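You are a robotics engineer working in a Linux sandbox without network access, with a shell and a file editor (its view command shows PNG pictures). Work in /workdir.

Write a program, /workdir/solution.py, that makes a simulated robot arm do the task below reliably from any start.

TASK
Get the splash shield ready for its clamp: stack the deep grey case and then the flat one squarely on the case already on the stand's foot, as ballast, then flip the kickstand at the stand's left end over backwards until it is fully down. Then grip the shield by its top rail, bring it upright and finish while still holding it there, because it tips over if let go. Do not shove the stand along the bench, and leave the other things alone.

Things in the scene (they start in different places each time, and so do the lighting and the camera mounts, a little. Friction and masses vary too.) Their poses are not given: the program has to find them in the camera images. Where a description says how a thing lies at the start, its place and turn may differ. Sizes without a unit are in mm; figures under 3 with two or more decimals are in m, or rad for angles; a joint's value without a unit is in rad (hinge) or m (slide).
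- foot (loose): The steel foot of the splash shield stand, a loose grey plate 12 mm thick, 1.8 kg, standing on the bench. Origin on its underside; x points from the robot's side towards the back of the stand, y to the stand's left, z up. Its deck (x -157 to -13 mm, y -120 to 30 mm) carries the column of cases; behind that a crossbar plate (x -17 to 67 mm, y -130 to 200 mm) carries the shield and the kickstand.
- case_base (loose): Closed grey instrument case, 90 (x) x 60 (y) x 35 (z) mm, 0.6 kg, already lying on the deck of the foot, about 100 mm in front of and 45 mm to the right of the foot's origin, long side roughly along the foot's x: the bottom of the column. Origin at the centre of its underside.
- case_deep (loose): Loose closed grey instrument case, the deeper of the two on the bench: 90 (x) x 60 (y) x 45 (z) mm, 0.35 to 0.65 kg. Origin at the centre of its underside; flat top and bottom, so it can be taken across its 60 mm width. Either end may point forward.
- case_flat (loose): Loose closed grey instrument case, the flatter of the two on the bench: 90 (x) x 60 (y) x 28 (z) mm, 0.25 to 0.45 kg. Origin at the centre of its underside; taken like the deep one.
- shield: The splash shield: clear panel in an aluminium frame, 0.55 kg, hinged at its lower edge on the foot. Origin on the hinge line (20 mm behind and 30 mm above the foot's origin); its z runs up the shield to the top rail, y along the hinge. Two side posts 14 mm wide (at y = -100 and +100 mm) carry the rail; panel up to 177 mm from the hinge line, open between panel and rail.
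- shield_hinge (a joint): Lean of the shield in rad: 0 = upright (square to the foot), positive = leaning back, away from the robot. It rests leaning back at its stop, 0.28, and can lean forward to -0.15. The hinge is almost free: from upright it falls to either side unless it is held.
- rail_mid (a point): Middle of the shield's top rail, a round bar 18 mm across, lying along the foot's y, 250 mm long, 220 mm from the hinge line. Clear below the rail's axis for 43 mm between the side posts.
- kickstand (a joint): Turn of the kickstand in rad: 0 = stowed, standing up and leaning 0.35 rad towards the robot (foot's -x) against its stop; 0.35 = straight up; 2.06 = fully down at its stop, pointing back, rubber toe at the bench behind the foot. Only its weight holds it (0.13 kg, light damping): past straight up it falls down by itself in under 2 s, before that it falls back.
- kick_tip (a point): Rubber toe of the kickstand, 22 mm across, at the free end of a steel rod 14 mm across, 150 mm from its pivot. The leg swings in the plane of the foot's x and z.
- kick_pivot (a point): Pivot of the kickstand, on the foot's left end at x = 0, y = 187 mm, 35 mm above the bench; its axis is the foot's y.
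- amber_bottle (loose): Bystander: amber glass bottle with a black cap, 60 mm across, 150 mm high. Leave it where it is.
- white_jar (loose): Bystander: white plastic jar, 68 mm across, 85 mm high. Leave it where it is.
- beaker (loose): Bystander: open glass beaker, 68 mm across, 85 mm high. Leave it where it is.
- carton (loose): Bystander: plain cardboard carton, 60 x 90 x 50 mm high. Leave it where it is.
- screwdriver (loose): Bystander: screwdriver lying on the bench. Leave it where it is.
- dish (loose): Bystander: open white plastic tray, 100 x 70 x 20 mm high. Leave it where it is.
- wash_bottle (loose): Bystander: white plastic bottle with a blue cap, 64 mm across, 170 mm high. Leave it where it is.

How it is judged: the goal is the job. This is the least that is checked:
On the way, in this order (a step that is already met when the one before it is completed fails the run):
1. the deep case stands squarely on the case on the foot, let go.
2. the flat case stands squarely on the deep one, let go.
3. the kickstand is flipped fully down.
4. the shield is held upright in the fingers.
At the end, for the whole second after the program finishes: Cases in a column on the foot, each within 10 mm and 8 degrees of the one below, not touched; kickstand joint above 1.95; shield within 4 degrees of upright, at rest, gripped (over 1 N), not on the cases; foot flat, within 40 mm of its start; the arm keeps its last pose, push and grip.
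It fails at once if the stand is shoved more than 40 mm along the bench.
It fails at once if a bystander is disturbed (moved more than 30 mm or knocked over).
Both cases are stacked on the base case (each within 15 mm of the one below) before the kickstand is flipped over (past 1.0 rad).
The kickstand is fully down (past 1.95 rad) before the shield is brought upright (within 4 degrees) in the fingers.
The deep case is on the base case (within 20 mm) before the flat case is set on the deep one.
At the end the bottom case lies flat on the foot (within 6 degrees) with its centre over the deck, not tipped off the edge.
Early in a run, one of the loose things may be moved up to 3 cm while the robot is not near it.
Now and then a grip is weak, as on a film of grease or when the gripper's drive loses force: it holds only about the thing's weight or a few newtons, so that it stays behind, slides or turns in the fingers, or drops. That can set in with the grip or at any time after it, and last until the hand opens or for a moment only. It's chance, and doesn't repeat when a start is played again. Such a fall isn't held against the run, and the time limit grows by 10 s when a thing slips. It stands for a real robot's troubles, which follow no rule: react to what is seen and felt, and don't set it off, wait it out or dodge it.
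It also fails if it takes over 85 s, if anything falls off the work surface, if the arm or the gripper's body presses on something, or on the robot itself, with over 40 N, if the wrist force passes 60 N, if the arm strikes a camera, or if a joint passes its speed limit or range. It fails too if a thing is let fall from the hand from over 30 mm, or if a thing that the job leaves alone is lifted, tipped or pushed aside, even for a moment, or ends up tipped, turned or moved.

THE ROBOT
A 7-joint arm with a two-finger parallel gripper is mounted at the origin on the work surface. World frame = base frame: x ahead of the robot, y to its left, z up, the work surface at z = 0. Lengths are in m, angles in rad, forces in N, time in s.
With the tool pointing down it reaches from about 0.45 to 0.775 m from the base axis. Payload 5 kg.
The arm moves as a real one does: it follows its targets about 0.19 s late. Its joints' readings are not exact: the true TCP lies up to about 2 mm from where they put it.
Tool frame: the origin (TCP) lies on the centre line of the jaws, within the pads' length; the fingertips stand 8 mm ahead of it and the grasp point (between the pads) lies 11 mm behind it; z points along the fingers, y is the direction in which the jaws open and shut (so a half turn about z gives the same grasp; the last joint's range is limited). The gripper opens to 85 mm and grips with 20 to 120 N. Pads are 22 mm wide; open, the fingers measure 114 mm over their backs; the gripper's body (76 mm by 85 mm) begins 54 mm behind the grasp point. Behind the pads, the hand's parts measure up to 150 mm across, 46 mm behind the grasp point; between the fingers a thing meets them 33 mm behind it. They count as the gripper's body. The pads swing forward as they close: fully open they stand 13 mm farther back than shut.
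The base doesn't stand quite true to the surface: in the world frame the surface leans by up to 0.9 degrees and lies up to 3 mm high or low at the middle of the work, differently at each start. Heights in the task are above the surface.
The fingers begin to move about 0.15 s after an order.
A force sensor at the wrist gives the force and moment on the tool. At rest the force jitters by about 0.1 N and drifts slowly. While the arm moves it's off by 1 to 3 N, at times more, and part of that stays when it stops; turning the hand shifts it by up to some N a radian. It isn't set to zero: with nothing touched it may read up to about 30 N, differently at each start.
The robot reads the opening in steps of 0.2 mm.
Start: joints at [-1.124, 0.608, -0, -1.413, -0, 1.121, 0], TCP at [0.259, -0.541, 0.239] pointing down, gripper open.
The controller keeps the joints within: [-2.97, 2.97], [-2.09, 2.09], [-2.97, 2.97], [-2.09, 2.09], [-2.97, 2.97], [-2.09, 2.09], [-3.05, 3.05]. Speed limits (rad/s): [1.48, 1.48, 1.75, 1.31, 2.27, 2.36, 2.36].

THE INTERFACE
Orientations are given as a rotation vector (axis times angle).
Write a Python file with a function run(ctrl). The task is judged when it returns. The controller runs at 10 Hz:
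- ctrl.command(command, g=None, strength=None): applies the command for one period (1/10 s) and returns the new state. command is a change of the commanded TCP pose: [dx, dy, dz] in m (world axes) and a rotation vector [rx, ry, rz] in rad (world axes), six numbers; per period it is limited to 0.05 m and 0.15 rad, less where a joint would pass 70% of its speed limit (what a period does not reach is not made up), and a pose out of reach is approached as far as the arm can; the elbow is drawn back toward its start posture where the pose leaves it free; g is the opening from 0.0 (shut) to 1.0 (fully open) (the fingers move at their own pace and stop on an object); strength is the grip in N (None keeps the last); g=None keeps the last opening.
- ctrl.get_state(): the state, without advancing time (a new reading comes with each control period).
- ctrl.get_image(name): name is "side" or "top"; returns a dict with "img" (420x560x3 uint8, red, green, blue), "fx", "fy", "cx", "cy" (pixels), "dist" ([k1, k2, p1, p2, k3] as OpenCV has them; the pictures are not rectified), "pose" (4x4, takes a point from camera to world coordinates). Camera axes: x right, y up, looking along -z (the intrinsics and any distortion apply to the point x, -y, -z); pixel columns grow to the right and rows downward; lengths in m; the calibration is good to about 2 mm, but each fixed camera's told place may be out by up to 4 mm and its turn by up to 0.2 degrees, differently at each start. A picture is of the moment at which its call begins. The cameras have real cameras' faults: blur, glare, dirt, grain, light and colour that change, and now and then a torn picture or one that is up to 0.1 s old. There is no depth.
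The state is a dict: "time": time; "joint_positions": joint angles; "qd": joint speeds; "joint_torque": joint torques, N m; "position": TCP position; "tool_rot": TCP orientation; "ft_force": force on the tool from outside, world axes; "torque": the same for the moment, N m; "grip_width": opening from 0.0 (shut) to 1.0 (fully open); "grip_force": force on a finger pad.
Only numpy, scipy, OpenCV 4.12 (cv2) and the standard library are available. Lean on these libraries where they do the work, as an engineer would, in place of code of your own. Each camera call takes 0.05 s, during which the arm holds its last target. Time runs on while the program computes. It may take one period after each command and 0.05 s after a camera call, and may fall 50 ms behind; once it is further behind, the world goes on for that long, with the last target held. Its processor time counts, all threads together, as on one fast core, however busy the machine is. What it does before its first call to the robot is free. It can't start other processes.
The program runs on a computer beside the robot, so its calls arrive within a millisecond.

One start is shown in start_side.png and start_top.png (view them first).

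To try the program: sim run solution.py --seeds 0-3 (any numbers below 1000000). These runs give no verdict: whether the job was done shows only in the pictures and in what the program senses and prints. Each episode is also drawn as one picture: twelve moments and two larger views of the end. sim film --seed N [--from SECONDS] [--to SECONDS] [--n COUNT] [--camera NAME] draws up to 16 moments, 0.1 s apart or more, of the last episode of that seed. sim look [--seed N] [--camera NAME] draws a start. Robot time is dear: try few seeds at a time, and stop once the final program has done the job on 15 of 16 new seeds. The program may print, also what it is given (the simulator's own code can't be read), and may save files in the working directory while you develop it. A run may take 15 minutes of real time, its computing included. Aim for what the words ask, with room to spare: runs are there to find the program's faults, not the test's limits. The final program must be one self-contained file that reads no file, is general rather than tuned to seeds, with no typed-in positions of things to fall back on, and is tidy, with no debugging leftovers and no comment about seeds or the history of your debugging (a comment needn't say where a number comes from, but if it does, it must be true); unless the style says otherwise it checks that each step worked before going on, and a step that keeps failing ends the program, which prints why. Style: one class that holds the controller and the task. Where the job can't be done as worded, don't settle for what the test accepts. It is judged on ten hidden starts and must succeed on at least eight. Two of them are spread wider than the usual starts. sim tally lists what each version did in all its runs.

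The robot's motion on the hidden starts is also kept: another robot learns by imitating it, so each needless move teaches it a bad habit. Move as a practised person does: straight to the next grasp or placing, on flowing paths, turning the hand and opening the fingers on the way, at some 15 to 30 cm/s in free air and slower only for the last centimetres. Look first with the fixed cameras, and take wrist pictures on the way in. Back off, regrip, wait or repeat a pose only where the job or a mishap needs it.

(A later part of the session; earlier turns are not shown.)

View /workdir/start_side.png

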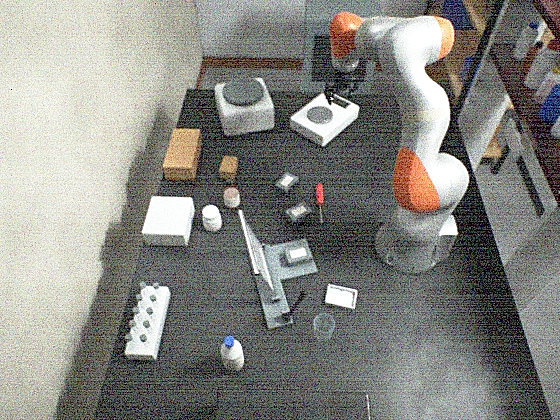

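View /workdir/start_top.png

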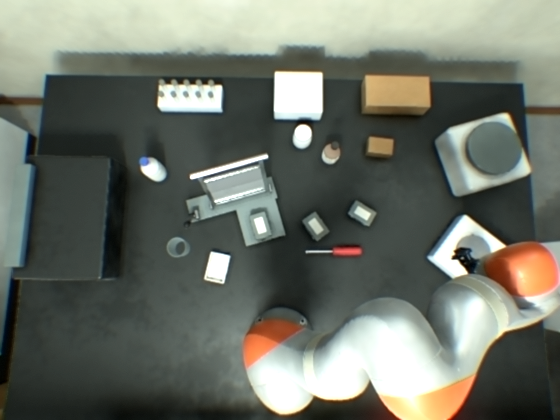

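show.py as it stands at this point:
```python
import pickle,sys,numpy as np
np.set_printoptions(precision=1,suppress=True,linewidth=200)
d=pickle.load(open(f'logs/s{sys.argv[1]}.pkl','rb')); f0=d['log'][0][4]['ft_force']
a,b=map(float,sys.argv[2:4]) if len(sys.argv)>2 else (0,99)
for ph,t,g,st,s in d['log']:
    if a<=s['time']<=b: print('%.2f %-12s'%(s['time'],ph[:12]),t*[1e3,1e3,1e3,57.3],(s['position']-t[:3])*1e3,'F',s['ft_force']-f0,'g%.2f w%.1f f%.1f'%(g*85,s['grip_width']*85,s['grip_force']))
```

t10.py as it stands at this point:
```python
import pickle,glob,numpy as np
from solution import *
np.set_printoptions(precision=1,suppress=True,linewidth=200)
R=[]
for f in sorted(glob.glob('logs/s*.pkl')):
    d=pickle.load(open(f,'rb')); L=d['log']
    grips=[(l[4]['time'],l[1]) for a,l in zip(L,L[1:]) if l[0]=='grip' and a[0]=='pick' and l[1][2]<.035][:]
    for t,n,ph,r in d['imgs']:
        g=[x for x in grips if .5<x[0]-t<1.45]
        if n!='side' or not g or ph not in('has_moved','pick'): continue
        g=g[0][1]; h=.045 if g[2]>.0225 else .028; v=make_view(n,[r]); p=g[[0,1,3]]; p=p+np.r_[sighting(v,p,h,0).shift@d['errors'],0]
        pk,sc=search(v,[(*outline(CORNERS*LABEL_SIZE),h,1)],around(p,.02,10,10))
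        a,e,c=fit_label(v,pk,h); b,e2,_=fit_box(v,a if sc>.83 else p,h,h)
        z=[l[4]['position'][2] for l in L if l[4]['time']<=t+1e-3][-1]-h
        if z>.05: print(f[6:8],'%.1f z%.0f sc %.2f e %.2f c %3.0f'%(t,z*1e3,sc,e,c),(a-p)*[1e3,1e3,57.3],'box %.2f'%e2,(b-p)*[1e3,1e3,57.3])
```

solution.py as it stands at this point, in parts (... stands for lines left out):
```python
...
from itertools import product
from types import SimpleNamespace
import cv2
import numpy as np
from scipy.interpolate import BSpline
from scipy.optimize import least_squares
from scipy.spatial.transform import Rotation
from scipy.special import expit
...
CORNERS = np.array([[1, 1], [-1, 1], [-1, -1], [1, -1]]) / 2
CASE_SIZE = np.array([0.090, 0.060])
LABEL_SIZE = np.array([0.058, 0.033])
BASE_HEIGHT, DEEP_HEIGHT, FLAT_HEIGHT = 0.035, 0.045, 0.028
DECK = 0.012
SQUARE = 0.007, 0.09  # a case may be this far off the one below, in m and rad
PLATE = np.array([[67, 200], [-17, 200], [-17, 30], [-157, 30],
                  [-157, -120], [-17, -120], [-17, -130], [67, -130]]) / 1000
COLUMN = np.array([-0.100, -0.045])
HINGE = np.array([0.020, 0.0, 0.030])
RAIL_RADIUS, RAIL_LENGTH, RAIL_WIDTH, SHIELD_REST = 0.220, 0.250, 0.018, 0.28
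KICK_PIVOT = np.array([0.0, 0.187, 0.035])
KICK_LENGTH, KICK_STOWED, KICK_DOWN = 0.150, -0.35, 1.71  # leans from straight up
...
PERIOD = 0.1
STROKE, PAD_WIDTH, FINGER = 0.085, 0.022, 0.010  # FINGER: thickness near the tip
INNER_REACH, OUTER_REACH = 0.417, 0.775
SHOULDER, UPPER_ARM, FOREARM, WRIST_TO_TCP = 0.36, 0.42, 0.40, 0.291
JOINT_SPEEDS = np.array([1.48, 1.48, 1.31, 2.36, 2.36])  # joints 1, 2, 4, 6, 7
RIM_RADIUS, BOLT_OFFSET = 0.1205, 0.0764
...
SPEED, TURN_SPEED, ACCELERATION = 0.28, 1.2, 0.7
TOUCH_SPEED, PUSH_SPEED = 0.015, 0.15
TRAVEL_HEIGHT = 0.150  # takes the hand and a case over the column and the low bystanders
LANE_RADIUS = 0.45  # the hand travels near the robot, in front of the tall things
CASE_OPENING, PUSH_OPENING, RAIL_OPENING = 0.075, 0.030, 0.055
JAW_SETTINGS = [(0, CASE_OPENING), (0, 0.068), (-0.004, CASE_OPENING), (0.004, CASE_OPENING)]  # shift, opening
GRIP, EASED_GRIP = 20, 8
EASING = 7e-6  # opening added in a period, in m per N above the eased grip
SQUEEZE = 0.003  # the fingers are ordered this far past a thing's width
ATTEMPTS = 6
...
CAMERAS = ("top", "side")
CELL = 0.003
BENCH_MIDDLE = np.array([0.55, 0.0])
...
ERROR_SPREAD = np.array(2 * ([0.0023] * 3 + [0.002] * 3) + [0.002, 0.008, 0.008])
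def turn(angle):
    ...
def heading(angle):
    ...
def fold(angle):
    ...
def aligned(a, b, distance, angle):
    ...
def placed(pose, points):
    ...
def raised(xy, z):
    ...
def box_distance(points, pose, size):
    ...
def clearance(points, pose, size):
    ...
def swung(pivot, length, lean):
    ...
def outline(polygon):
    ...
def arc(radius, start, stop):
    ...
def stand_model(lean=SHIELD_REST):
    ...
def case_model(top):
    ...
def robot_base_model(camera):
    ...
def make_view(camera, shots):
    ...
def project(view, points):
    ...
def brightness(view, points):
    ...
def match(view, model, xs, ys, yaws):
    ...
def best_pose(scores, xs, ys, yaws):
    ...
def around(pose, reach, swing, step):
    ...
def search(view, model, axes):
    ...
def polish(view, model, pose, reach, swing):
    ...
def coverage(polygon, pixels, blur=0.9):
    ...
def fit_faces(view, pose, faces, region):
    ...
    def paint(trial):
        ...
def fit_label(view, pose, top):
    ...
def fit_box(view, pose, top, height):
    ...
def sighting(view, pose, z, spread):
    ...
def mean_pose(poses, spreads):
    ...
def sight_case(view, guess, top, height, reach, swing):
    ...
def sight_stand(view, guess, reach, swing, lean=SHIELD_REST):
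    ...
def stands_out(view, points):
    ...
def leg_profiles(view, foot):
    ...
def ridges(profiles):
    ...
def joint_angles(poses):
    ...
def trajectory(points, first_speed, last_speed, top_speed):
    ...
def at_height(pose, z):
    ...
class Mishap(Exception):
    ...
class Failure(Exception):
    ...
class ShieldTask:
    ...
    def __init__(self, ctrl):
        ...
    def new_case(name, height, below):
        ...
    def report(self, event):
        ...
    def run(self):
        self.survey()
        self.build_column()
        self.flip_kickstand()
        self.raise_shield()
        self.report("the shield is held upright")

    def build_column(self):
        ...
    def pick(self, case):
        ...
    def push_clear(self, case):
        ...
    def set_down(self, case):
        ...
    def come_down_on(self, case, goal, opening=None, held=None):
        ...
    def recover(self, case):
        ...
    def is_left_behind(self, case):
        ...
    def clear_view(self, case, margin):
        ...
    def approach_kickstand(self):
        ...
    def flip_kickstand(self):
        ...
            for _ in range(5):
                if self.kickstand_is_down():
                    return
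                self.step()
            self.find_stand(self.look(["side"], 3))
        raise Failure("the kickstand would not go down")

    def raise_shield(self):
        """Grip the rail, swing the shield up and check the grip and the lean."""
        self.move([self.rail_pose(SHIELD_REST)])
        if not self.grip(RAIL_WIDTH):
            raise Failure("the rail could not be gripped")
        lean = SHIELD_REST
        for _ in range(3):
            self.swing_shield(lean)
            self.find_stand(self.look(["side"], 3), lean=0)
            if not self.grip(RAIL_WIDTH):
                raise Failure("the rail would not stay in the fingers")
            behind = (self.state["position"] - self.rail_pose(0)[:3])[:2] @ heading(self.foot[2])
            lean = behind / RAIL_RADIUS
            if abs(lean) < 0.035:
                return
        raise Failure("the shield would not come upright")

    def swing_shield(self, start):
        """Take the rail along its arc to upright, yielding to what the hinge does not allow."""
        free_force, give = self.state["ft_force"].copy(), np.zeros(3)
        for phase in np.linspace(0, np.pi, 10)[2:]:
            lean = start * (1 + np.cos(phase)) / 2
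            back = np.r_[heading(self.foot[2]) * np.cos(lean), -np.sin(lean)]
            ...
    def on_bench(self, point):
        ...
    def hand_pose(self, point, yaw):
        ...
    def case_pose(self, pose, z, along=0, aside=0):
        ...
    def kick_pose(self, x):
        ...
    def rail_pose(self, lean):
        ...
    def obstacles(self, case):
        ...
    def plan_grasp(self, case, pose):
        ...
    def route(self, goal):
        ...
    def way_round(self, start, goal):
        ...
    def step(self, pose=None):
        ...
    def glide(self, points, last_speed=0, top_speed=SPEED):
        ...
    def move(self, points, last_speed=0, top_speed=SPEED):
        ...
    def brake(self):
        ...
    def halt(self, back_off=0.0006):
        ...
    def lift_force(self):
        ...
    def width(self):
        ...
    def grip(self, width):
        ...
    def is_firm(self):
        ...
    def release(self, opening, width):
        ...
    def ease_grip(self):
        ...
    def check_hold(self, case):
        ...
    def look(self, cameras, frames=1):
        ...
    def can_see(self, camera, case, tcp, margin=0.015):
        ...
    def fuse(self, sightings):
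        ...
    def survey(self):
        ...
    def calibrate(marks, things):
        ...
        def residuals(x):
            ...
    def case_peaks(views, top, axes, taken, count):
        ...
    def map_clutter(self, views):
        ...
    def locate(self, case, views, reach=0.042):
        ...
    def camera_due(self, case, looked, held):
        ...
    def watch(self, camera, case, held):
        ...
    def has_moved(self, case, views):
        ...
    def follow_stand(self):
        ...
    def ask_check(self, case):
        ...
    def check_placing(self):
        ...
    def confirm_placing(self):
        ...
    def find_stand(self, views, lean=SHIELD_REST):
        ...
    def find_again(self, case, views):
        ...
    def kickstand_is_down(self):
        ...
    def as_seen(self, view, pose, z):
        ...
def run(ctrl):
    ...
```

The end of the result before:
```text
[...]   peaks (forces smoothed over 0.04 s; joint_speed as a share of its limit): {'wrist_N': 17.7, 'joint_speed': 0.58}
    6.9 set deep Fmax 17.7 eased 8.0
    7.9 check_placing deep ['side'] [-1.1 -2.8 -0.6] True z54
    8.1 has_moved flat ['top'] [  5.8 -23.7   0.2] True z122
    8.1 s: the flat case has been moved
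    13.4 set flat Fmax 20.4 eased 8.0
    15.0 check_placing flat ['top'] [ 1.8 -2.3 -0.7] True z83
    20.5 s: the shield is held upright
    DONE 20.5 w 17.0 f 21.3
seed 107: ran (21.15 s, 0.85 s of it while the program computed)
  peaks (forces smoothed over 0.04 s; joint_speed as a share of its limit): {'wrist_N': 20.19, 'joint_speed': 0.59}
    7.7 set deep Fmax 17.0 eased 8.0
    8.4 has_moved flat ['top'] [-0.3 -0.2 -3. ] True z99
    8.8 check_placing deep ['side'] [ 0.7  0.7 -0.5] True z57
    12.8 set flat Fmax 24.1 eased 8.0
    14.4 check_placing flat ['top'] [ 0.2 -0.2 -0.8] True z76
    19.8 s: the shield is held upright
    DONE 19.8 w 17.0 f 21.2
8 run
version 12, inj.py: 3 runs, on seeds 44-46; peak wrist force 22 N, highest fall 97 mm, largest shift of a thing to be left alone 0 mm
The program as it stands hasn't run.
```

```bash
cd /workdir; cat > t13.py <<'E'
import pickle,glob,numpy as np,cv2,sys
from solution import *
o=[]
for f in sorted(glob.glob('logs/s*.pkl')):
    d=pickle.load(open(f,'rb')); v=make_view('side',[x[3] for x in d['imgs'] if x[1]=='side'][-3:])
    m=stand_model(0); p0=d['foot']+np.r_[sighting(v,d['foot'],DECK,0).shift@d['errors'],0]
    p,_=polish(v,m[:1],p0,.006,.03)
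    # lean from the left half of the rail and the left post
    best=max((polish(v,[(*outline(CORNERS*[.018,.09]+[swung(HINGE,.22,a)[0]-d['errors'][-2:]@heading(p[2])*.25,.08]),swung(HINGE,.22,a)[2],1)],p,1e-5,0)[1],a) for a in np.radians(np.arange(-8,8,.25)))
    L=d['log']; F=np.array([l[4]['ft_force'] for l in L if l[0] in('swing_shield','grip')][-16:])-[l[4]['ft_force'] for l in L if l[0]=='raise_shield'][-1]
    print(f,'lean %.1f deg'%np.degrees(best[1]),'foot shift %.1f mm'%(1e3*np.linalg.norm((p-p0)[:2])),'max F %.1f'%np.linalg.norm(F,axis=1).max())
    a=cv2.imread(sorted(glob.glob(f'pics/film_*_{f[6:-4]}.png'))[-1])[675:,600:]
    u=(project(v,placed(d['foot'],[0,.04,.12]))*600/560).astype(int)
    o.append(cv2.resize(np.pad(a,((90,90),(90,90),(0,0)))[u[1]:u[1]+180,u[0]:u[0]+180],(450,450),interpolation=cv2.INTER_CUBIC))
cv2.imwrite('a.png',np.vstack([np.hstack(o[k:k+4]) for k in range(0,8,4)]))
E
python3 t13.py; python3 show.py 101 12.5 20 | cut -c1-75; sed -n '1,60p;330,470p' solution.py >/dev/null
```

View /workdir/a.png

```bash
cd /workdir; sed -n '1,60p;300,420p' solution.py
```

```bash
cd /workdir; sed -n '/def route/,$p' solution.py; wc -l solution.py; awk 'length>115' solution.py | wc -l
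```

```text
logs/s100.pkl lean 1.2 deg foot shift 1.4 mm max F 6.7
logs/s101.pkl lean 2.0 deg foot shift 0.6 mm max F 8.2
logs/s102.pkl lean 1.5 deg foot shift 2.1 mm max F 9.7
logs/s103.pkl lean -1.0 deg foot shift 1.7 mm max F 8.4
logs/s104.pkl lean 3.2 deg foot shift 1.4 mm max F 8.8
logs/s105.pkl lean 2.0 deg foot shift 1.0 mm max F 8.2
logs/s106.pkl lean 5.2 deg foot shift 1.0 mm max F 6.3
logs/s107.pkl lean -1.2 deg foot shift 1.8 mm max F 6.2
12.55 release      [490.5  -1.6 107.8 -31.3] [ 0.  -0.  -1.4] F [-0.   0.5 
12.65 approach_kic [490.5  -1.6 111.4 -31.3] [-0. -0. -4.] F [-0.2  0.4  0.
12.75 approach_kic [490.5  -1.6 121.6 -31.3] [ -0.1  -0.  -11.8] F [-0.2  0
12.85 approach_kic [490.5  -1.6 138.7 -31.3] [ -0.1   0.  -22.5] F [-0.1  0
12.95 approach_kic [490.5  -1.6 162.6 -31.3] [  0.   -0.1 -34.3] F [-0.3  0
13.05 approach_kic [490.5  -1.6 190.3 -31.3] [  0.3  -0.1 -43.6] F [-0.2  0
13.15 approach_kic [490.5  -1.6 217.8 -31.3] [  0.6  -0.2 -47.9] F [-0.6 -0
13.25 approach_kic [490.5  -1.6 240.9 -31.3] [  0.9  -0.1 -45.2] F [-0.2  0
13.35 approach_kic [490.5  -1.6 257.1 -31.3] [  0.9  -0.1 -36.9] F [-0.2  0
13.45 approach_kic [490.6  -1.5 266.5 -31.3] [  0.7  -0.2 -26. ] F [0.1 0.2
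13.60 approach_kic [492.6   3.3 272.7 -33.3] [ -1.5  -4.6 -13.2] F [-0.3 -0
13.70 approach_kic [497.7  15.5 277.2 -38.4] [ -5.7 -14.3 -10.3] F [-1.  -0
13.80 approach_kic [504.1  30.7 279.3 -44.7] [ -9.  -22.1  -6.7] F [-0.5 -0
13.90 approach_kic [510.5  45.9 280.  -51.1] [-10.4 -25.7  -3.6] F [-0.5 -0
14.00 approach_kic [517.   61.2 279.5 -57.5] [-11.1 -27.3  -1.1] F [-0.3 -0
14.10 approach_kic [523.5  76.7 277.  -64. ] [-11.3 -28.    2. ] F [-0.5 -0
14.20 approach_kic [530.   92.2 272.2 -70.5] [-11.4 -28.4   5.8] F [0.1 0.5
14.30 approach_kic [536.6 107.9 265.2 -77. ] [-11.5 -28.6   9.9] F [-0.  -0
14.40 approach_kic [543.3 123.6 255.7 -83.6] [-11.6 -28.8  14. ] F [ 1.2 -0
14.50 approach_kic [550.  139.5 243.9 -90.2] [-11.6 -29.   18.4] F [0.3 0.6
14.60 approach_kic [556.7 155.5 229.6 -96.9] [-11.7 -29.2  22.8] F [-0.   0
14.70 approach_kic [ 564.   171.3  213.5 -103.7] [-12.3 -29.1  26.6] F [-0.
14.80 approach_kic [ 573.5  186.1  196.5 -110.5] [-14.6 -28.   29.4] F [-0.
14.90 approach_kic [ 584.6  196.   181.4 -116. ] [-17.4 -22.8  28.8] F [0.1
15.00 approach_kic [ 595.3  198.8  171.3 -119. ] [-18.6 -13.1  23.5] F [ 1.
15.10 approach_kic [ 605.9  195.5  165.5 -119.9] [-18.9  -2.4  16.5] F [ 1.
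15.20 flip_kicksta [ 617.9  188.6  165.5 -119.9] [-20.5   6.3   7.4] F [ 0.
15.30 flip_kicksta [ 630.4  181.4  165.5 -119.9] [-21.8  10.7   2.8] F [ 0.
15.40 flip_kicksta [ 642.8  174.3  165.5 -119.9] [-22.2  12.3   1.1] F [0.5
15.50 flip_kicksta [ 655.2  167.1  165.5 -119.9] [-22.4  13.    0.4] F [0.5
15.60 flip_kicksta [ 667.7  160.   165.5 -119.9] [-22.4  13.3   0.2] F [0.4
15.70 flip_kicksta [ 680.1  152.8  165.6 -119.9] [-22.4  13.3   0.1] F [ 0.
15.80 flip_kicksta [ 692.6  145.7  165.6 -119.9] [-22.4  13.4   0. ] F [ 0.
15.90 flip_kicksta [ 704.5  138.8  165.6 -119.9] [-21.9  13.1   0. ] F [0. 
16.00 flip_kicksta [ 711.3  134.9  165.6 -119.9] [-16.8  10.1  -0. ] F [ 1.
16.10 flip_kicksta [ 713.2  133.8  166.5 -119.9] [-9.3  5.6 -0.8] F [ 1.5 -
16.20 flip_kicksta [ 713.8  133.5  173.5 -119.9] [-4.5  2.6 -7.2] F [ 1.2  
16.30 flip_kicksta [ 714.2  133.3  186.9 -119.9] [ -2.2   1.2 -16.8] F [ 1.
16.40 flip_kicksta [ 714.2  133.2  206.8 -119.9] [ -1.    0.6 -27.7] F [ 0.
16.50 flip_kicksta [ 714.2  133.2  232.  -119.9] [ -0.3   0.3 -38.2] F [ 0.
16.60 flip_kicksta [ 714.2  133.2  253.3 -119.9] [  0.1   0.2 -39.4] F [ 0.
16.70 flip_kicksta [ 714.2  133.2  268.2 -119.9] [  0.4   0.2 -33. ] F [0.7
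16.80 flip_kicksta [ 713.6  130.6  278.2 -119.9] [  1.1   2.6 -24.8] F [1. 
16.90 flip_kicksta [ 711.1  120.9  286.8 -119.9] [  3.   10.7 -19.5] F [1.1
17.00 flip_kicksta [ 706.5  103.1  293.4 -119.9] [  6.   22.7 -15.2] F [0.8
17.10 flip_kicksta [ 700.1   78.7  297.3 -119.9] [  9.3  35.  -10.7] F [0.8
17.20 flip_kicksta [ 693.5   52.8  298.9 -119.9] [11.4 42.1 -6.2] F [1.4 1.
17.30 flip_kicksta [ 686.7   26.9  298.9 -119.9] [12.4 45.1 -2.6] F [0.8 1.
17.40 flip_kicksta [ 680.1    1.   297.7 -119.9] [12.8 46.2  0.3] F [1.4 0.
17.50 flip_kicksta [ 673.8  -23.3  294.6 -119.9] [12.6 45.1  3.4] F [1.3 1.
17.60 flip_kicksta [ 669.1  -41.2  289.3 -119.9] [10.8 38.3  6.8] F [0.9 0.
17.70 flip_kicksta [ 666.5  -51.6  282.3 -119.9] [ 7.8 27.5 10.3] F [ 1.3 -
17.80 flip_kicksta [ 665.7  -54.6  274.  -119.9] [ 4.4 15.1 13. ] F [ 0.7 -
17.95 raise_shield [ 665.7  -54.6  262.3 -119.9] [ 1.2  3.8 15.1] F [ 0.3 -
18.05 raise_shield [ 665.7  -54.6  247.  -119.9] [ 0.6  1.3 22.3] F [ 0.5 -
18.15 raise_shield [ 665.7  -54.6  237.3 -119.9] [ 0.3  0.5 20.5] F [ 0.3  
18.25 raise_shield [ 665.7  -54.6  234.  -119.9] [ 0.1  0.2 12.6] F [ 0.4  
18.35 grip         [ 665.7  -54.6  234.  -119.9] [0.  0.  5.4] F [ 0.8  0.3
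18.45 grip         [ 665.7  -54.6  234.  -119.9] [-0.  0.  2.] F [ 0.9  0.5
18.55 grip         [ 665.7  -54.6  234.  -119.9] [-0.  -0.   0.7] F [ 0.7 -
18.65 grip         [ 665.7  -54.6  234.  -119.9] [-0.   0.   0.2] F [ 6.6 -
18.75 grip         [ 665.7  -54.6  234.  -119.9] [ 0.2 -0.1  0.3] F [ 2. -1
18.85 grip         [ 665.7  -54.6  234.  -119.9] [ 0.2 -0.1  0.2] F [ 1.7 -
18.95 swing_shield [ 663.3  -53.3  234.7 -119.9] [ 2.4 -1.4 -0.4] F [ 2.8 -
19.05 swing_shield [ 656.4  -49.3  236.6 -119.9] [ 8.  -4.5 -1.9] F [ 3.7 -
19.15 swing_shield [ 647.8  -44.4  238.4 -119.9] [12.6 -7.2 -2.7] F [ 3.6 -
19.25 swing_shield [ 638.6  -39.1  239.9 -119.9] [15.4 -8.9 -2.5] F [ 2.4 -
19.35 swing_shield [ 630.   -34.1  240.8 -119.9] [16.  -9.2 -2. ] F [ 2.4 -
19.45 swing_shield [ 622.9  -30.   241.3 -119.9] [14.6 -8.4 -1.2] F [ 2.5 -
19.55 swing_shield [ 618.2  -27.4  241.4 -119.9] [11.5 -6.7 -0.4] F [ 0.7 -
19.65 swing_shield [ 616.6  -26.5  241.4 -119.9] [ 6.9 -4.  -0. ] F [ 0.4 -
19.75 swing_shield [ 616.6  -26.5  241.4 -119.9] [ 3.1 -1.8  0.1] F [ 0.7 -
20.00 grip         [ 616.6  -26.5  241.4 -119.9] [ 0.4 -0.4  0.2] F [ 1.6 -
```

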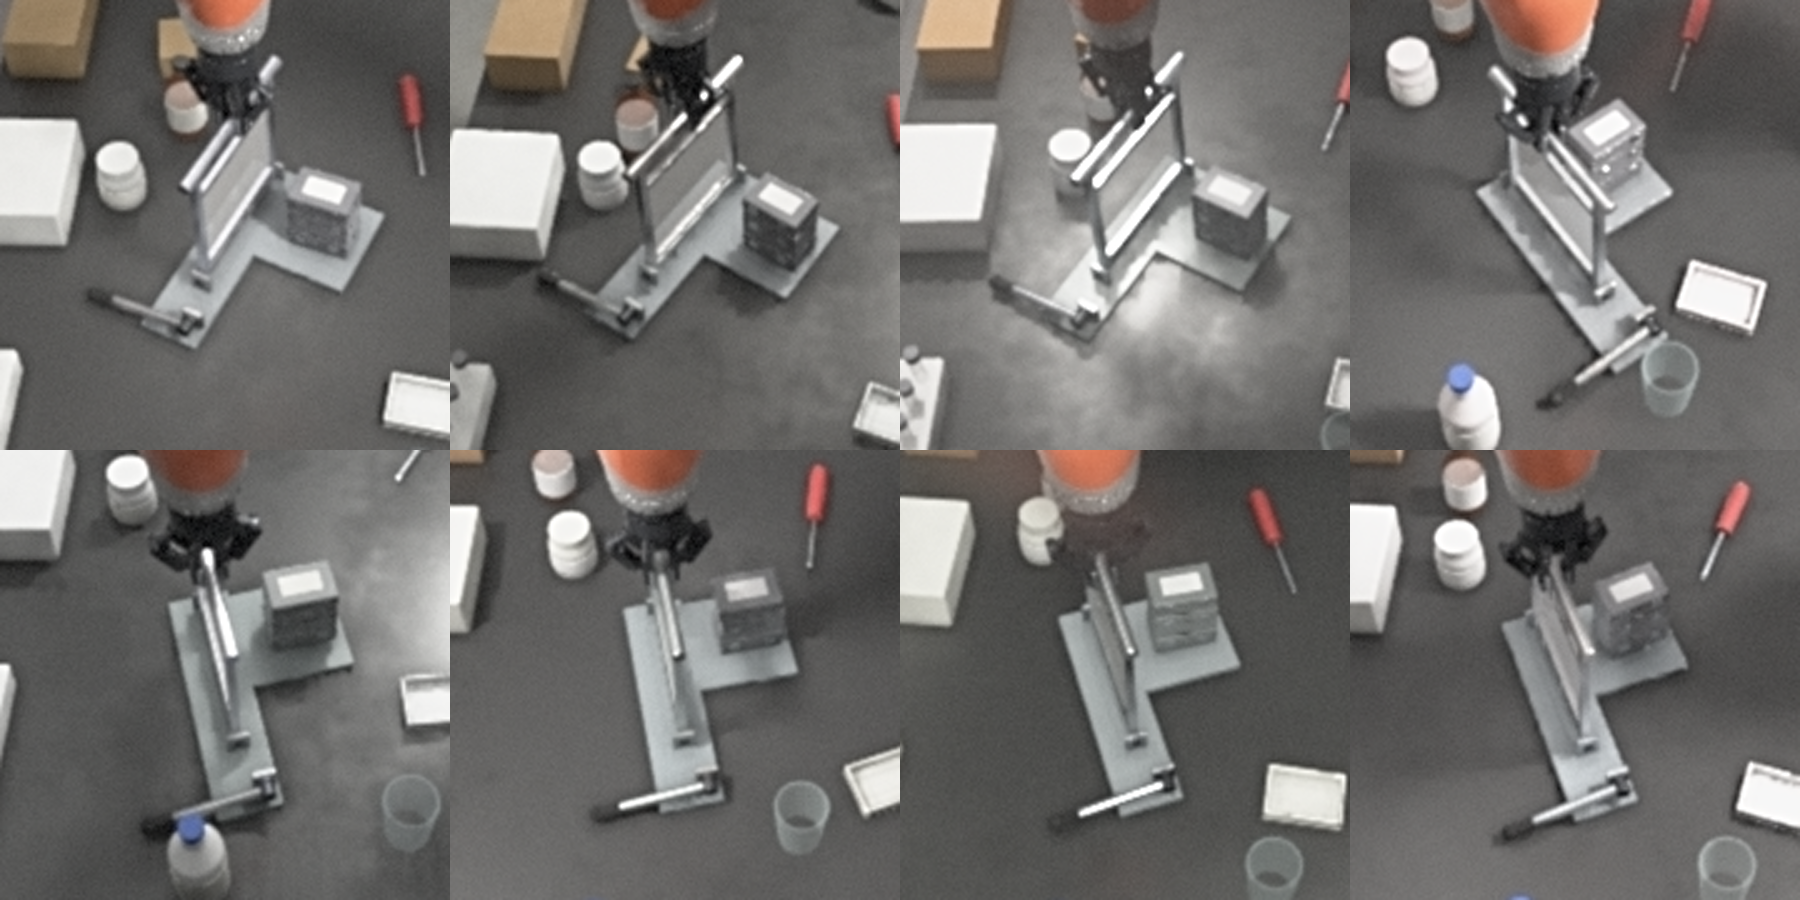

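```text
"""Ballast the splash shield stand, flip its kickstand and hold the shield upright.

Things are found by matching their outlines in the two fixed cameras. The errors of the
cameras and the lean of the bench are estimated from the robot's own base and from the
cases, which both cameras see. A planar pose is (x, y, yaw); a hand pose is (x, y, z, yaw)
with the fingers pointing down and the jaws opening across the yaw direction.
"""
from itertools import product
from types import SimpleNamespace

import cv2
import numpy as np
from scipy.interpolate import BSpline
from scipy.optimize import least_squares
from scipy.spatial.transform import Rotation
from scipy.special import expit

# Things, in m. Points of the stand are in the foot's frame.
CORNERS = np.array([[1, 1], [-1, 1], [-1, -1], [1, -1]]) / 2
CASE_SIZE = np.array([0.090, 0.060])
LABEL_SIZE = np.array([0.058, 0.033])
BASE_HEIGHT, DEEP_HEIGHT, FLAT_HEIGHT = 0.035, 0.045, 0.028
DECK = 0.012
SQUARE = 0.007, 0.09  # a case may be this far off the one below, in m and rad
PLATE = np.array([[67, 200], [-17, 200], [-17, 30], [-157, 30],
                  [-157, -120], [-17, -120], [-17, -130], [67, -130]]) / 1000
COLUMN = np.array([-0.100, -0.045])
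HINGE = np.array([0.020, 0.0, 0.030])
RAIL_RADIUS, RAIL_LENGTH, RAIL_WIDTH, SHIELD_REST = 0.220, 0.250, 0.018, 0.28
KICK_PIVOT = np.array([0.0, 0.187, 0.035])
KICK_LENGTH, KICK_STOWED, KICK_DOWN = 0.150, -0.35, 1.71  # leans from straight up

# Robot
PERIOD = 0.1
STROKE, PAD_WIDTH, FINGER = 0.085, 0.022, 0.010  # FINGER: thickness near the tip
INNER_REACH, OUTER_REACH = 0.417, 0.775
SHOULDER, UPPER_ARM, FOREARM, WRIST_TO_TCP = 0.36, 0.42, 0.40, 0.291
JOINT_SPEEDS = np.array([1.48, 1.48, 1.31, 2.36, 2.36])  # joints 1, 2, 4, 6, 7
RIM_RADIUS, BOLT_OFFSET = 0.1205, 0.0764

# Motion
SPEED, TURN_SPEED, ACCELERATION = 0.28, 1.2, 0.7
TOUCH_SPEED, PUSH_SPEED = 0.015, 0.15
TRAVEL_HEIGHT = 0.150  # takes the hand and a case over the column and the low bystanders
LANE_RADIUS = 0.45  # the hand travels near the robot, in front of the tall things
CASE_OPENING, PUSH_OPENING, RAIL_OPENING = 0.075, 0.030, 0.055
JAW_SETTINGS = [(0, CASE_OPENING), (0, 0.068), (-0.004, CASE_OPENING), (0.004, CASE_OPENING)]  # shift, opening
GRIP, EASED_GRIP = 20, 8
EASING = 7e-6  # opening added in a period, in m per N above the eased grip
SQUEEZE = 0.003  # the fingers are ordered this far past a thing's width
ATTEMPTS = 6

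# Vision
CAMERAS = ("top", "side")
CELL = 0.003
BENCH_MIDDLE = np.array([0.55, 0.0])
# Spreads of the unknowns: each camera's shift and turn, then the bench's height and slopes.
ERROR_SPREAD = np.array(2 * ([0.0023] * 3 + [0.002] * 3) + [0.002, 0.008, 0.008])


    on_bench = top - height < DECK / 2
    axes = around(guess, reach, swing, 10)
    label_scores = match(view, [label], *axes)
    peak, score = best_pose(label_scores, *axes)
    if score > 0.83 * label[3]:
        pose, explained, contrast = fit_label(view, peak, top)
        if explained > 0.7 and contrast > 45:
            spread = 0.0005 + 0.03 / contrast
            if on_bench and explained < 0.9:  # a latch may glint beside the label
                pose, spread = mean_pose([pose, fit_box(view, pose, top, height)[0]], [0.0014, 0.0015])
            return sighting(view, pose, top, spread)
    whole, score = best_pose(label_scores + match(view, [lid], *axes), *axes)
    starts = [whole] if on_bench else [whole, peak, guess]
    box, explained, _ = max((fit_box(view, start, top, height) for start in starts), key=lambda fit: fit[1])
    if explained < (0.82 if on_bench else 0.7) or score < 0.28:
        return None
    pose, explained, contrast = fit_label(view, box, top)
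    if not on_bench and explained > 0.65 and contrast > 10 and np.linalg.norm(pose[:2] - box[:2]) < 0.006:
        return sighting(view, pose, top, 0.002)
    return sighting(view, box, top, 0.0015 if on_bench else 0.005)


def sight_stand(view, guess, reach, swing, lean=SHIELD_REST):
    """Look for the stand near a guess; None if this view does not show it."""
    model = stand_model(lean)
    peak, score = search(view, model, around(guess, reach, swing, 4))
    if score < 0.5:
        return None
    return sighting(view, polish(view, model, peak, 0.006, 0.04)[0], DECK, 0.002)


def stands_out(view, points):
    """Whether the picture at these world points is much brighter or redder than the bench nearby."""
    colour = cv2.GaussianBlur(np.mean([s["img"] for s in view.shots], 0, np.float32), (0, 0), 0.7)
    small = cv2.resize(np.uint8(colour), None, fx=0.25, fy=0.25, interpolation=cv2.INTER_AREA)
    excess = colour - cv2.resize(cv2.medianBlur(small, 17), view.grey.shape[::-1])
    excess = cv2.remap(excess, np.float32(project(view, points)), None, cv2.INTER_LINEAR)
    redness = excess[..., 0] - excess[..., 1:].min(2)
    nearby = np.ones((9, 9), np.uint8)
    return ((redness > np.maximum(0.45 * cv2.dilate(redness, nearby), 22))
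            | (excess.min(2) > np.maximum(0.45 * cv2.dilate(excess.min(2), nearby), 35)))


def leg_profiles(view, foot):
    """The brightness across stretches of the kickstand's leg, where it lies when down and when stowed."""
    profiles = []
    for lean in (KICK_DOWN, KICK_STOWED):
        leg = placed(foot, swung(KICK_PIVOT, np.linspace(0.03, KICK_LENGTH, 40), lean))
        across = np.cross(leg[-1] - leg[0], leg[0] - view.eye)
        offsets = np.outer(np.linspace(-0.018, 0.018, 19), across / np.linalg.norm(across))
        profiles.append(brightness(view, offsets[:, None] + leg).reshape(19, 4, -1).mean(2))
    return np.array(profiles)


def ridges(profiles):
    """How far each of the leg's two places stands out from both its sides, lighter or darker."""
    left, right = (profiles[:, 6:13] - side for side in (profiles[:, :7], profiles[:, 12:]))
    height = np.where(left * right > 0, np.minimum(np.abs(left), np.abs(right)), 0).max(1)
    return np.median(height / (profiles.mean(1) + 20), 1)


# ---------------------------------------------------------------- motion

def joint_angles(poses):
    """Joints 1, 2, 4, 6 and 7 for hand poses, with the arm in an upright plane."""
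    x, y, z, yaw = poses.T
    out, up = np.hypot(x, y), z + WRIST_TO_TCP - SHOULDER
    bend = np.arccos(np.clip((out ** 2 + up ** 2 - UPPER_ARM ** 2 - FOREARM ** 2)
                             / (2 * UPPER_ARM * FOREARM), -1, 1))
    lean = np.arctan2(out, up) - np.arctan2(FOREARM * np.sin(bend), UPPER_ARM + FOREARM * np.cos(bend))
    azimuth = np.arctan2(y, x)
    return np.column_stack([azimuth, lean, -bend, np.pi - lean - bend, azimuth - yaw])


def trajectory(points, first_speed, last_speed, top_speed):
    """Hand poses, one a period, on a spline with these control points, and the way left at each."""
    degree = min(2, len(points) - 1)
    knots = np.pad(np.linspace(0, 1, len(points) - degree + 1), degree, "edge")
    path = BSpline(knots, np.array(points), degree)(np.linspace(0, 1, 300))
    nearest = np.sqrt(np.maximum(INNER_REACH ** 2 - (path[:, 2] + WRIST_TO_TCP - SHOULDER) ** 2, 0)) - 0.002
    path[:, :2] *= np.maximum(nearest / np.hypot(*path[:, :2].T), 1)[:, None]
    moves = np.diff(path, axis=0) * [1, 1, 1, 0.05]
    steps = np.linalg.norm(moves, axis=1) + 1e-9
    bends = np.linalg.norm(np.gradient(moves / steps[:, None], axis=0), axis=1) / steps
    durations = np.max([steps / top_speed, steps * np.sqrt(bends / ACCELERATION),
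                        np.abs(np.diff(path[:, 3])) / TURN_SPEED,
                        (np.abs(np.diff(joint_angles(path), axis=0)) / (0.6 * JOINT_SPEEDS)).max(1)], 0)
    way = np.r_[0, np.cumsum(steps)]
    gain = 2 * ACCELERATION * way
    squares = np.r_[first_speed, (steps / durations)[1:], last_speed] ** 2
    squares = np.minimum.accumulate(squares - gain) + gain
    squares = np.minimum.accumulate((squares + gain)[::-1])[::-1] - gain
    speeds = np.sqrt(np.maximum(squares, 1e-8))
    times = np.r_[0, np.cumsum(2 * steps / (speeds[1:] + speeds[:-1]))]
    ticks = np.linspace(0, times[-1], int(np.ceil(times[-1] / PERIOD)) + 1)[1:]
    poses = np.column_stack([np.interp(ticks, times, column) for column in path.T])
    return poses, way[-1] - np.interp(ticks, times, way)


def at_height(pose, z):
    return np.array([pose[0], pose[1], z, pose[3]])


class Mishap(Exception):
    """A case (the second argument) is not where it should be and has to be found again."""


class Failure(Exception):
    """The job cannot be finished."""


class ShieldTask:
    """The controller and the steps of the job."""

    def __init__(self, ctrl):
        self.ctrl = ctrl
        self.state = ctrl.get_state()
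        forward = Rotation.from_rotvec(self.state["tool_rot"]).apply([1, 0, 0])
        self.target = np.r_[self.state["position"], np.arctan2(forward[1], forward[0])]
        self.velocity = np.zeros(4)
        self.opening = STROKE
```

```text
    def route(self, goal):
        """Control points up from here, across the bench and straight down to the goal."""
        here = self.target + 0.25 * self.velocity
        landing = goal + [0, 0, 0.005, 0]
        if np.linalg.norm(goal[:2] - here[:2]) < 0.05 and here[2] > goal[2] + 0.04:
            return [at_height(goal, here[2]), landing, goal]
        points = []
        if here[2] < TRAVEL_HEIGHT - 0.02:
            points = [here + [0, 0, 0.005, 0], at_height(here, TRAVEL_HEIGHT)]
        via = np.r_[self.way_round(here[:2], goal[:2]), max(TRAVEL_HEIGHT, 0.8 * here[2]), (here[3] + goal[3]) / 2]
        return points + [via, at_height(goal, TRAVEL_HEIGHT), landing, goal]

    def way_round(self, start, goal):
        """The control point of a short way that keeps near the lane and clear of the shield."""
        offsets = np.arange(-0.2, 0.201, 0.02)
        vias = (start + goal) / 2 + np.dstack(np.meshgrid(offsets, offsets)).reshape(-1, 1, 2)
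        t = np.linspace(0, 1, 17)[:, None]
        ways = (np.maximum(1 - 2 * t, 0) * start + np.maximum(2 * t - 1, 0) * goal
                + (1 - np.abs(2 * t - 1)) * vias)
        edge = swung(HINGE, np.linspace(0, RAIL_RADIUS, 3), SHIELD_REST)[:, :2] - [0, RAIL_LENGTH / 2]
        gaps = np.linalg.norm(ways[:, :, None] - placed(self.foot, edge), axis=3).min(2)
        radii = np.linalg.norm(ways, axis=2)
        cost = ((np.linalg.norm(np.diff(ways, axis=1), axis=2) ** 2).sum(1) ** 0.5 * 4
                + 30 * np.maximum(0.115 - gaps, 0).mean(1)
                + 30 * np.maximum(LANE_RADIUS - 0.02 - radii, 0).mean(1)
                + 0.7 * np.maximum(radii - LANE_RADIUS, 0).mean(1))
        return vias[cost.argmin(), 0]

    # ------------------------------------------------------------ moving and feeling

    def step(self, pose=None):
        """Command a hand pose, or hold the last one, for one period."""
        change = np.zeros(4) if pose is None else pose - self.target
        self.state = self.ctrl.command([*change[:3], 0, 0, change[3]], g=self.opening / STROKE, strength=GRIP)
        self.target, self.velocity = self.target + change, change / PERIOD

    def glide(self, points, last_speed=0, top_speed=SPEED):
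        """Move on from the present motion along a spline, yielding the way left after each period."""
        speed = np.linalg.norm(self.velocity[:3])
        lead = [self.target + 0.15 * self.velocity] if speed > 0.03 and len(points) > 1 else []
        for pose, left in zip(*trajectory([self.target, *lead, *points], speed, last_speed, top_speed)):
            self.step(pose)
            yield left
        if not last_speed:
            self.velocity = np.zeros(4)

    def move(self, points, last_speed=0, top_speed=SPEED):
        for _ in self.glide(points, last_speed, top_speed):
            pass

    def brake(self):
        self.step(self.target + self.velocity * PERIOD / 2)
        self.velocity = np.zeros(4)

    def halt(self, back_off=0.0006):
        """Stop a descent by drawing the target back to just above where the hand is."""
        self.step(at_height(self.target, self.state["position"][2] + back_off))
        self.velocity = np.zeros(4)

    def lift_force(self):
        return self.state["ft_force"][2]

    def width(self):
        return self.state["grip_width"] * STROKE

    def grip(self, width):
        """Whether the fingers shut firmly on something of this width; a weak grip is taken anew."""
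        for _ in range(3):
            self.opening = width - SQUEEZE
            for _ in range(8):
                before = self.width()
                self.step()
                if self.is_firm() and abs(self.width() - before) < 0.0007:
                    break
            if abs(self.width() - width) > 0.005 or self.state["grip_force"] < 0.5:
                return False
            if self.is_firm():
                return True
            self.report("the grip is weak")
            self.release(width + 0.008, width)
        return False

    def is_firm(self):
        return self.state["grip_force"] > 0.6 * GRIP

    def release(self, opening, width):
        self.opening = opening
        for _ in range(15):
            self.step()
            if self.width() > width + 0.005:
                return
        raise Failure("the fingers do not open")

    def ease_grip(self):
        """Slacken the squeeze, so that a case can slide in the pads when the stiff arm sets it down.

        A case that is held off its middle needs more squeeze to keep it from turning.
        """
        excess = self.state["grip_force"] - EASED_GRIP * (1 + 20 * abs(self.grasp.along))
        if excess > 0:
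            self.opening = max(self.opening, self.width() - 0.00015) + EASING * excess

    def check_hold(self, case):
        if self.state["grip_force"] < 0.5 or abs(self.width() - CASE_SIZE[1]) > 0.005:
            raise Mishap("slipped from the fingers", case)

    # ------------------------------------------------------------ looking

    def look(self, cameras, frames=1):
        shots = [[self.ctrl.get_image(camera) for camera in cameras] for _ in range(frames)]
        views = [make_view(camera, column) for camera, column in zip(cameras, zip(*shots))]
        self.eyes.update((view.camera, view.eye) for view in views)
        return views

    def can_see(self, camera, case, tcp, margin=0.015):
        """Whether the arm, with its hand at `tcp`, leaves a camera's line of sight to a case's lid free."""
        now, then = joint_angles(raised([self.state["position"], tcp], 0))[:, :2]
        azimuth, lean = self.state["joint_positions"][:2] + then - now
        elbow = np.r_[UPPER_ARM * np.sin(lean) * heading(azimuth), SHOULDER + UPPER_ARM * np.cos(lean)]
        wrist = tcp + [0, 0, WRIST_TO_TCP]
        centres = np.vstack([np.linspace(tcp + [0, 0, 0.01], wrist, 8), np.linspace(wrist, elbow, 9),
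                             np.linspace(elbow, [0, 0, SHOULDER], 9)])
        radii = np.r_[0.05, [0.07] * 7, [0.095] * 18]
        lid = raised(case.pose[:2], case.top)
        ray = (self.eyes[camera] - lid) / np.linalg.norm(self.eyes[camera] - lid)
        return bool((np.linalg.norm(np.cross(centres - lid, ray), axis=1) > radii + margin).all())

    def fuse(self, sightings):
        """The pose of a thing from its sightings, with the known errors taken out; None if unseen."""
        seen = [s for s in sightings if s]
        if not seen:
            return None
        return mean_pose([s.pose - np.r_[s.shift @ self.errors, 0] for s in seen],
                         [np.hypot(s.spread, 0.001) for s in seen])[0]

    def survey(self):
        """Find the stand and the cases, and calibrate the cameras."""
        for frames in (3, 5, 9):
            views = self.look(CAMERAS, frames)
            axes = np.arange(0.42, 0.78, CELL), np.arange(-0.15, 0.38, CELL), np.radians(np.arange(-66, 67, 6))
            rough = search(views[0], stand_model(), axes)[0]
            stand = [sight_stand(view, rough, 0.021, 4) for view in views]
            self.foot = self.fuse(stand)
            if self.foot is None:
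                continue
            column = np.r_[placed(self.foot, COLUMN), self.foot[2]]
            base = [sight_case(view, column, self.base.top, BASE_HEIGHT, 0.036, 20) for view in views]
            axes = np.arange(0.28, 0.78, CELL), np.arange(-0.58, 0.1, CELL), np.radians(np.arange(0, 180, 12))
            peaks = [pose for pose, _ in self.case_peaks(views, 0.036, axes, [column], 2)]
            pairs = [[[sight_case(view, peak, case.height, case.height, 0.021, 10) for view in views]
                      for peak, case in zip(order, (self.deep, self.flat))] for order in (peaks, peaks[::-1])]
            pairs = [pair for pair in pairs if all(map(any, pair))]
            if not any(base) or not pairs:
                continue
            marks = [(view, *polish(view, robot_base_model(view.camera), np.zeros(3), 0.009, 0)) for view in views]
            marks = [sighting(view, pose, 0.005, 0.006 / strength) for view, pose, strength in marks if strength > 2]
            fits = [self.calibrate(marks, [stand, base, *pair]) for pair in pairs]
            best = int(np.argmin([fit.cost + 6 * sum(case.count(None) for case in pair)
                                  for fit, pair in zip(fits, pairs)]))
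            self.errors = fits[best].x * ERROR_SPREAD
            self.foot, self.base.pose, self.deep.pose, self.flat.pose = map(self.fuse, (stand, base, *pairs[best]))
            self.clutter = self.map_clutter(views)
            return
        raise Failure("the stand and the three cases were not all found")

    @staticmethod
    def calibrate(marks, things):
        """The errors, in spreads, that put the robot's base at the origin and make the cameras agree."""
        rows = [(np.c_[m.shift[:, :-3], np.zeros((2, 3))], m.pose[:2], m.spread) for m in marks]
        rows += [(a.shift - b.shift, a.pose[:2] - b.pose[:2], np.hypot(a.spread, b.spread))
                 for a, b in things if a and b]

        def residuals(x):
            misses = [(shift @ (x * ERROR_SPREAD) - seen) / spread for shift, seen, spread in rows]
            return np.concatenate([x, *misses])

        return least_squares(residuals, np.zeros(len(ERROR_SPREAD)), loss="soft_l1", f_scale=2)

    @staticmethod
    def case_peaks(views, top, axes, taken, count):
        """The likeliest poses of cases with their lids at `top`, away from the places taken."""
        above, aside = (match(view, case_model(top), *axes) for view in views)
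        scores = above + np.array([cv2.dilate(layer, np.ones((9, 9), np.uint8)) for layer in aside])
        peaks = []
        for _ in range(count):
            for x, y, _ in taken + [pose for pose, _ in peaks]:
                scores[:, np.hypot(*np.meshgrid(axes[0] - x, axes[1] - y)) < 0.05] = 0
            peaks.append(best_pose(scores, *axes))
        return peaks

    def map_clutter(self, views):
        """Points of the bench that both cameras show as taken by something other than the cases and the stand."""
        grid = np.dstack(np.meshgrid(np.arange(0.25, 0.82, 0.002), np.arange(-0.62, 0.50, 0.002)))
        taken = np.ones(grid.shape[:2], np.uint8)
        for view in views:
            shift = self.as_seen(view, self.flat.pose, 0.016) - self.flat.pose
            taken &= stands_out(view, raised(grid + shift[:2], 0.016))
        for case in self.cases:
            taken &= box_distance(grid, case.pose, CASE_SIZE) > 0.014
        for middle, size in ((-0.085, -0.045), (0.16, 0.17)), ((0.085, 0.03), (0.22, 0.38)):
            taken &= box_distance(grid, np.r_[placed(self.foot, middle), self.foot[2]], size) > 0
        return grid[cv2.morphologyEx(taken, cv2.MORPH_OPEN, np.ones((5, 5), np.uint8)) > 0]

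    def locate(self, case, views, reach=0.042):
        """A case's pose near where it is thought to be, and whether a view showed it clearly."""
        walls = case.top - DECK if case.stacked else case.height
        seen = [sight_case(view, case.pose, case.top, walls, reach, 20) for view in views]
        return self.fuse(seen), any(s and s.spread < 0.002 for s in seen)

    def camera_due(self, case, looked, held):
        """One early look is taken, and then the last ones that the approaching arm allows."""
        tcp = self.state["position"]
        if not held and np.linalg.norm(tcp[:2] - case.pose[:2]) < 0.045:
            return "side" if 0.068 < tcp[2] - case.top < 0.10 else None
        for camera in CAMERAS:
            if self.can_see(camera, case, tcp) and not (
                    looked and self.can_see(camera, case, tcp + self.velocity[:3] * PERIOD)):
                return camera
        return None

    def watch(self, camera, case, held):
        """Take a picture and follow the cases in it; returns whether this one has been moved."""
        views = self.look([camera])
        for other in self.cases:
            if not (other is case or other is held or other.stacked) and self.can_see(
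                    camera, other, self.state["position"], 0.05):
                self.has_moved(other, views)
        return self.has_moved(case, views)

    def has_moved(self, case, views):
        """Whether a case has been moved, in which event its new pose is taken over."""
        pose, clear = self.locate(case, views)
        if not clear or aligned(pose, case.pose, 0.0055, 0.2):
            return False
        self.report(f"the {case.name} case has been moved")
        case.pose = np.r_[pose[:2], case.pose[2]] if aligned(pose, case.pose, 1, 0.2) else pose
        if case is self.base:
            self.find_stand(views)
        return True

    def follow_stand(self):
        """If the stand has been moved, move the column with it and check its top case again."""
        before = self.foot
        for cameras, frames in (["side"], 1), (CAMERAS, 3):
            self.foot = before
            self.find_stand(self.look(cameras, frames))
            if self.foot is before:
                return
        self.report("the stand has been moved")
        for case in (self.base, self.deep):
            if case.stacked:
                on_foot = turn(-before[2]) @ (case.pose[:2] - before[:2])
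                case.pose = np.r_[placed(self.foot, on_foot), case.pose[2] + self.foot[2] - before[2]]
        if self.deep.stacked:
            self.ask_check(self.deep)

    def ask_check(self, case):
        self.unchecked, self.untried = case, list(CAMERAS)

    def check_placing(self):
        """As soon as a camera can see the case last set down, check that it stands squarely."""
        case = self.unchecked
        for camera in self.untried if case else []:
            if self.can_see(camera, case, self.state["position"], 0.025):
                self.untried.remove(camera)
                for frames in (1, 3):
                    pose, clear = self.locate(case, self.look([camera], frames), 0.024)
                    if pose is not None and aligned(pose, case.below.pose, *SQUARE):
                        case.pose, self.unchecked = pose if clear else case.pose, None
                        return
                    if not clear:
                        return
                raise Mishap("does not stand squarely", case)

    def confirm_placing(self):
        for _ in CAMERAS:
            self.check_placing()
        if self.unchecked:
            raise Mishap("has not been seen on the column", self.unchecked)

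    def find_stand(self, views, lean=SHIELD_REST):
        pose = self.fuse([sight_stand(view, self.foot, 0.036, 8, lean) for view in views])
        if pose is not None and not aligned(pose, self.foot, 0.006, 0.05):
            self.foot = pose

    def find_again(self, case, views):
        """Find a lost case on the column, the bench or the deck, and its height from both cameras."""
        others = [other for other in self.cases if other is not case]
        axes = (*around(case.pose, 0.18, 0, 1)[:2], np.radians(np.arange(0, 180, 12)))
        peaks = [(score, peak, top) for top in (case.below.top + case.height, case.height, case.height + DECK)
                 for peak, score in self.case_peaks(views, top, axes, [], 5)]
        for score, peak, top in sorted(peaks, key=lambda peak: -peak[0]):
            if score < 0.7 or clearance(self.clutter, peak, CASE_SIZE) < -0.012:
                continue
            seen = [sight_case(view, peak, top, case.height, 0.018, 10) for view in views]
            if not all(seen):
                continue
            apart = seen[0].pose[:2] - seen[1].pose[:2] - (seen[0].shift - seen[1].shift) @ self.errors
            slant = seen[0].per_height - seen[1].per_height
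            rise = apart @ slant / (slant @ slant)
            for s in seen:
                s.pose = s.pose - np.r_[rise * s.per_height, 0]
            pose, top = self.fuse(seen), top + rise * (abs(rise) > 0.004)
            if (np.linalg.norm(apart - rise * slant) > 0.006 or top < case.height - 0.007
                    or any(aligned(pose, c.pose, 0.04, np.pi) and top < c.top + 0.014 for c in others)):
                continue
            case.pose, case.top = pose, max(top, case.height)
            case.stacked = (aligned(pose, case.below.pose, *SQUARE)
                            and abs(top - case.below.top - case.height) < 0.008)
            return True
        return False

    def kickstand_is_down(self):
        """Whether the leg shows at its stop behind the foot."""
        view = self.look(["side"])[0]
        down, stowed = ridges(leg_profiles(view, self.as_seen(view, self.foot, DECK)))
        return down > min(stowed + 0.03, 0.10)

    def as_seen(self, view, pose, z):
        """Where a camera, with its errors, shows a pose at a height."""
        return pose + np.r_[sighting(view, pose, z, 0).shift @ self.errors, 0]


def run(ctrl):
    cv2.setNumThreads(1)
    try:
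        ShieldTask(ctrl).run()
    except Failure as failure:
        print(f"Stopped: {failure}")
1052 solution.py
2
```

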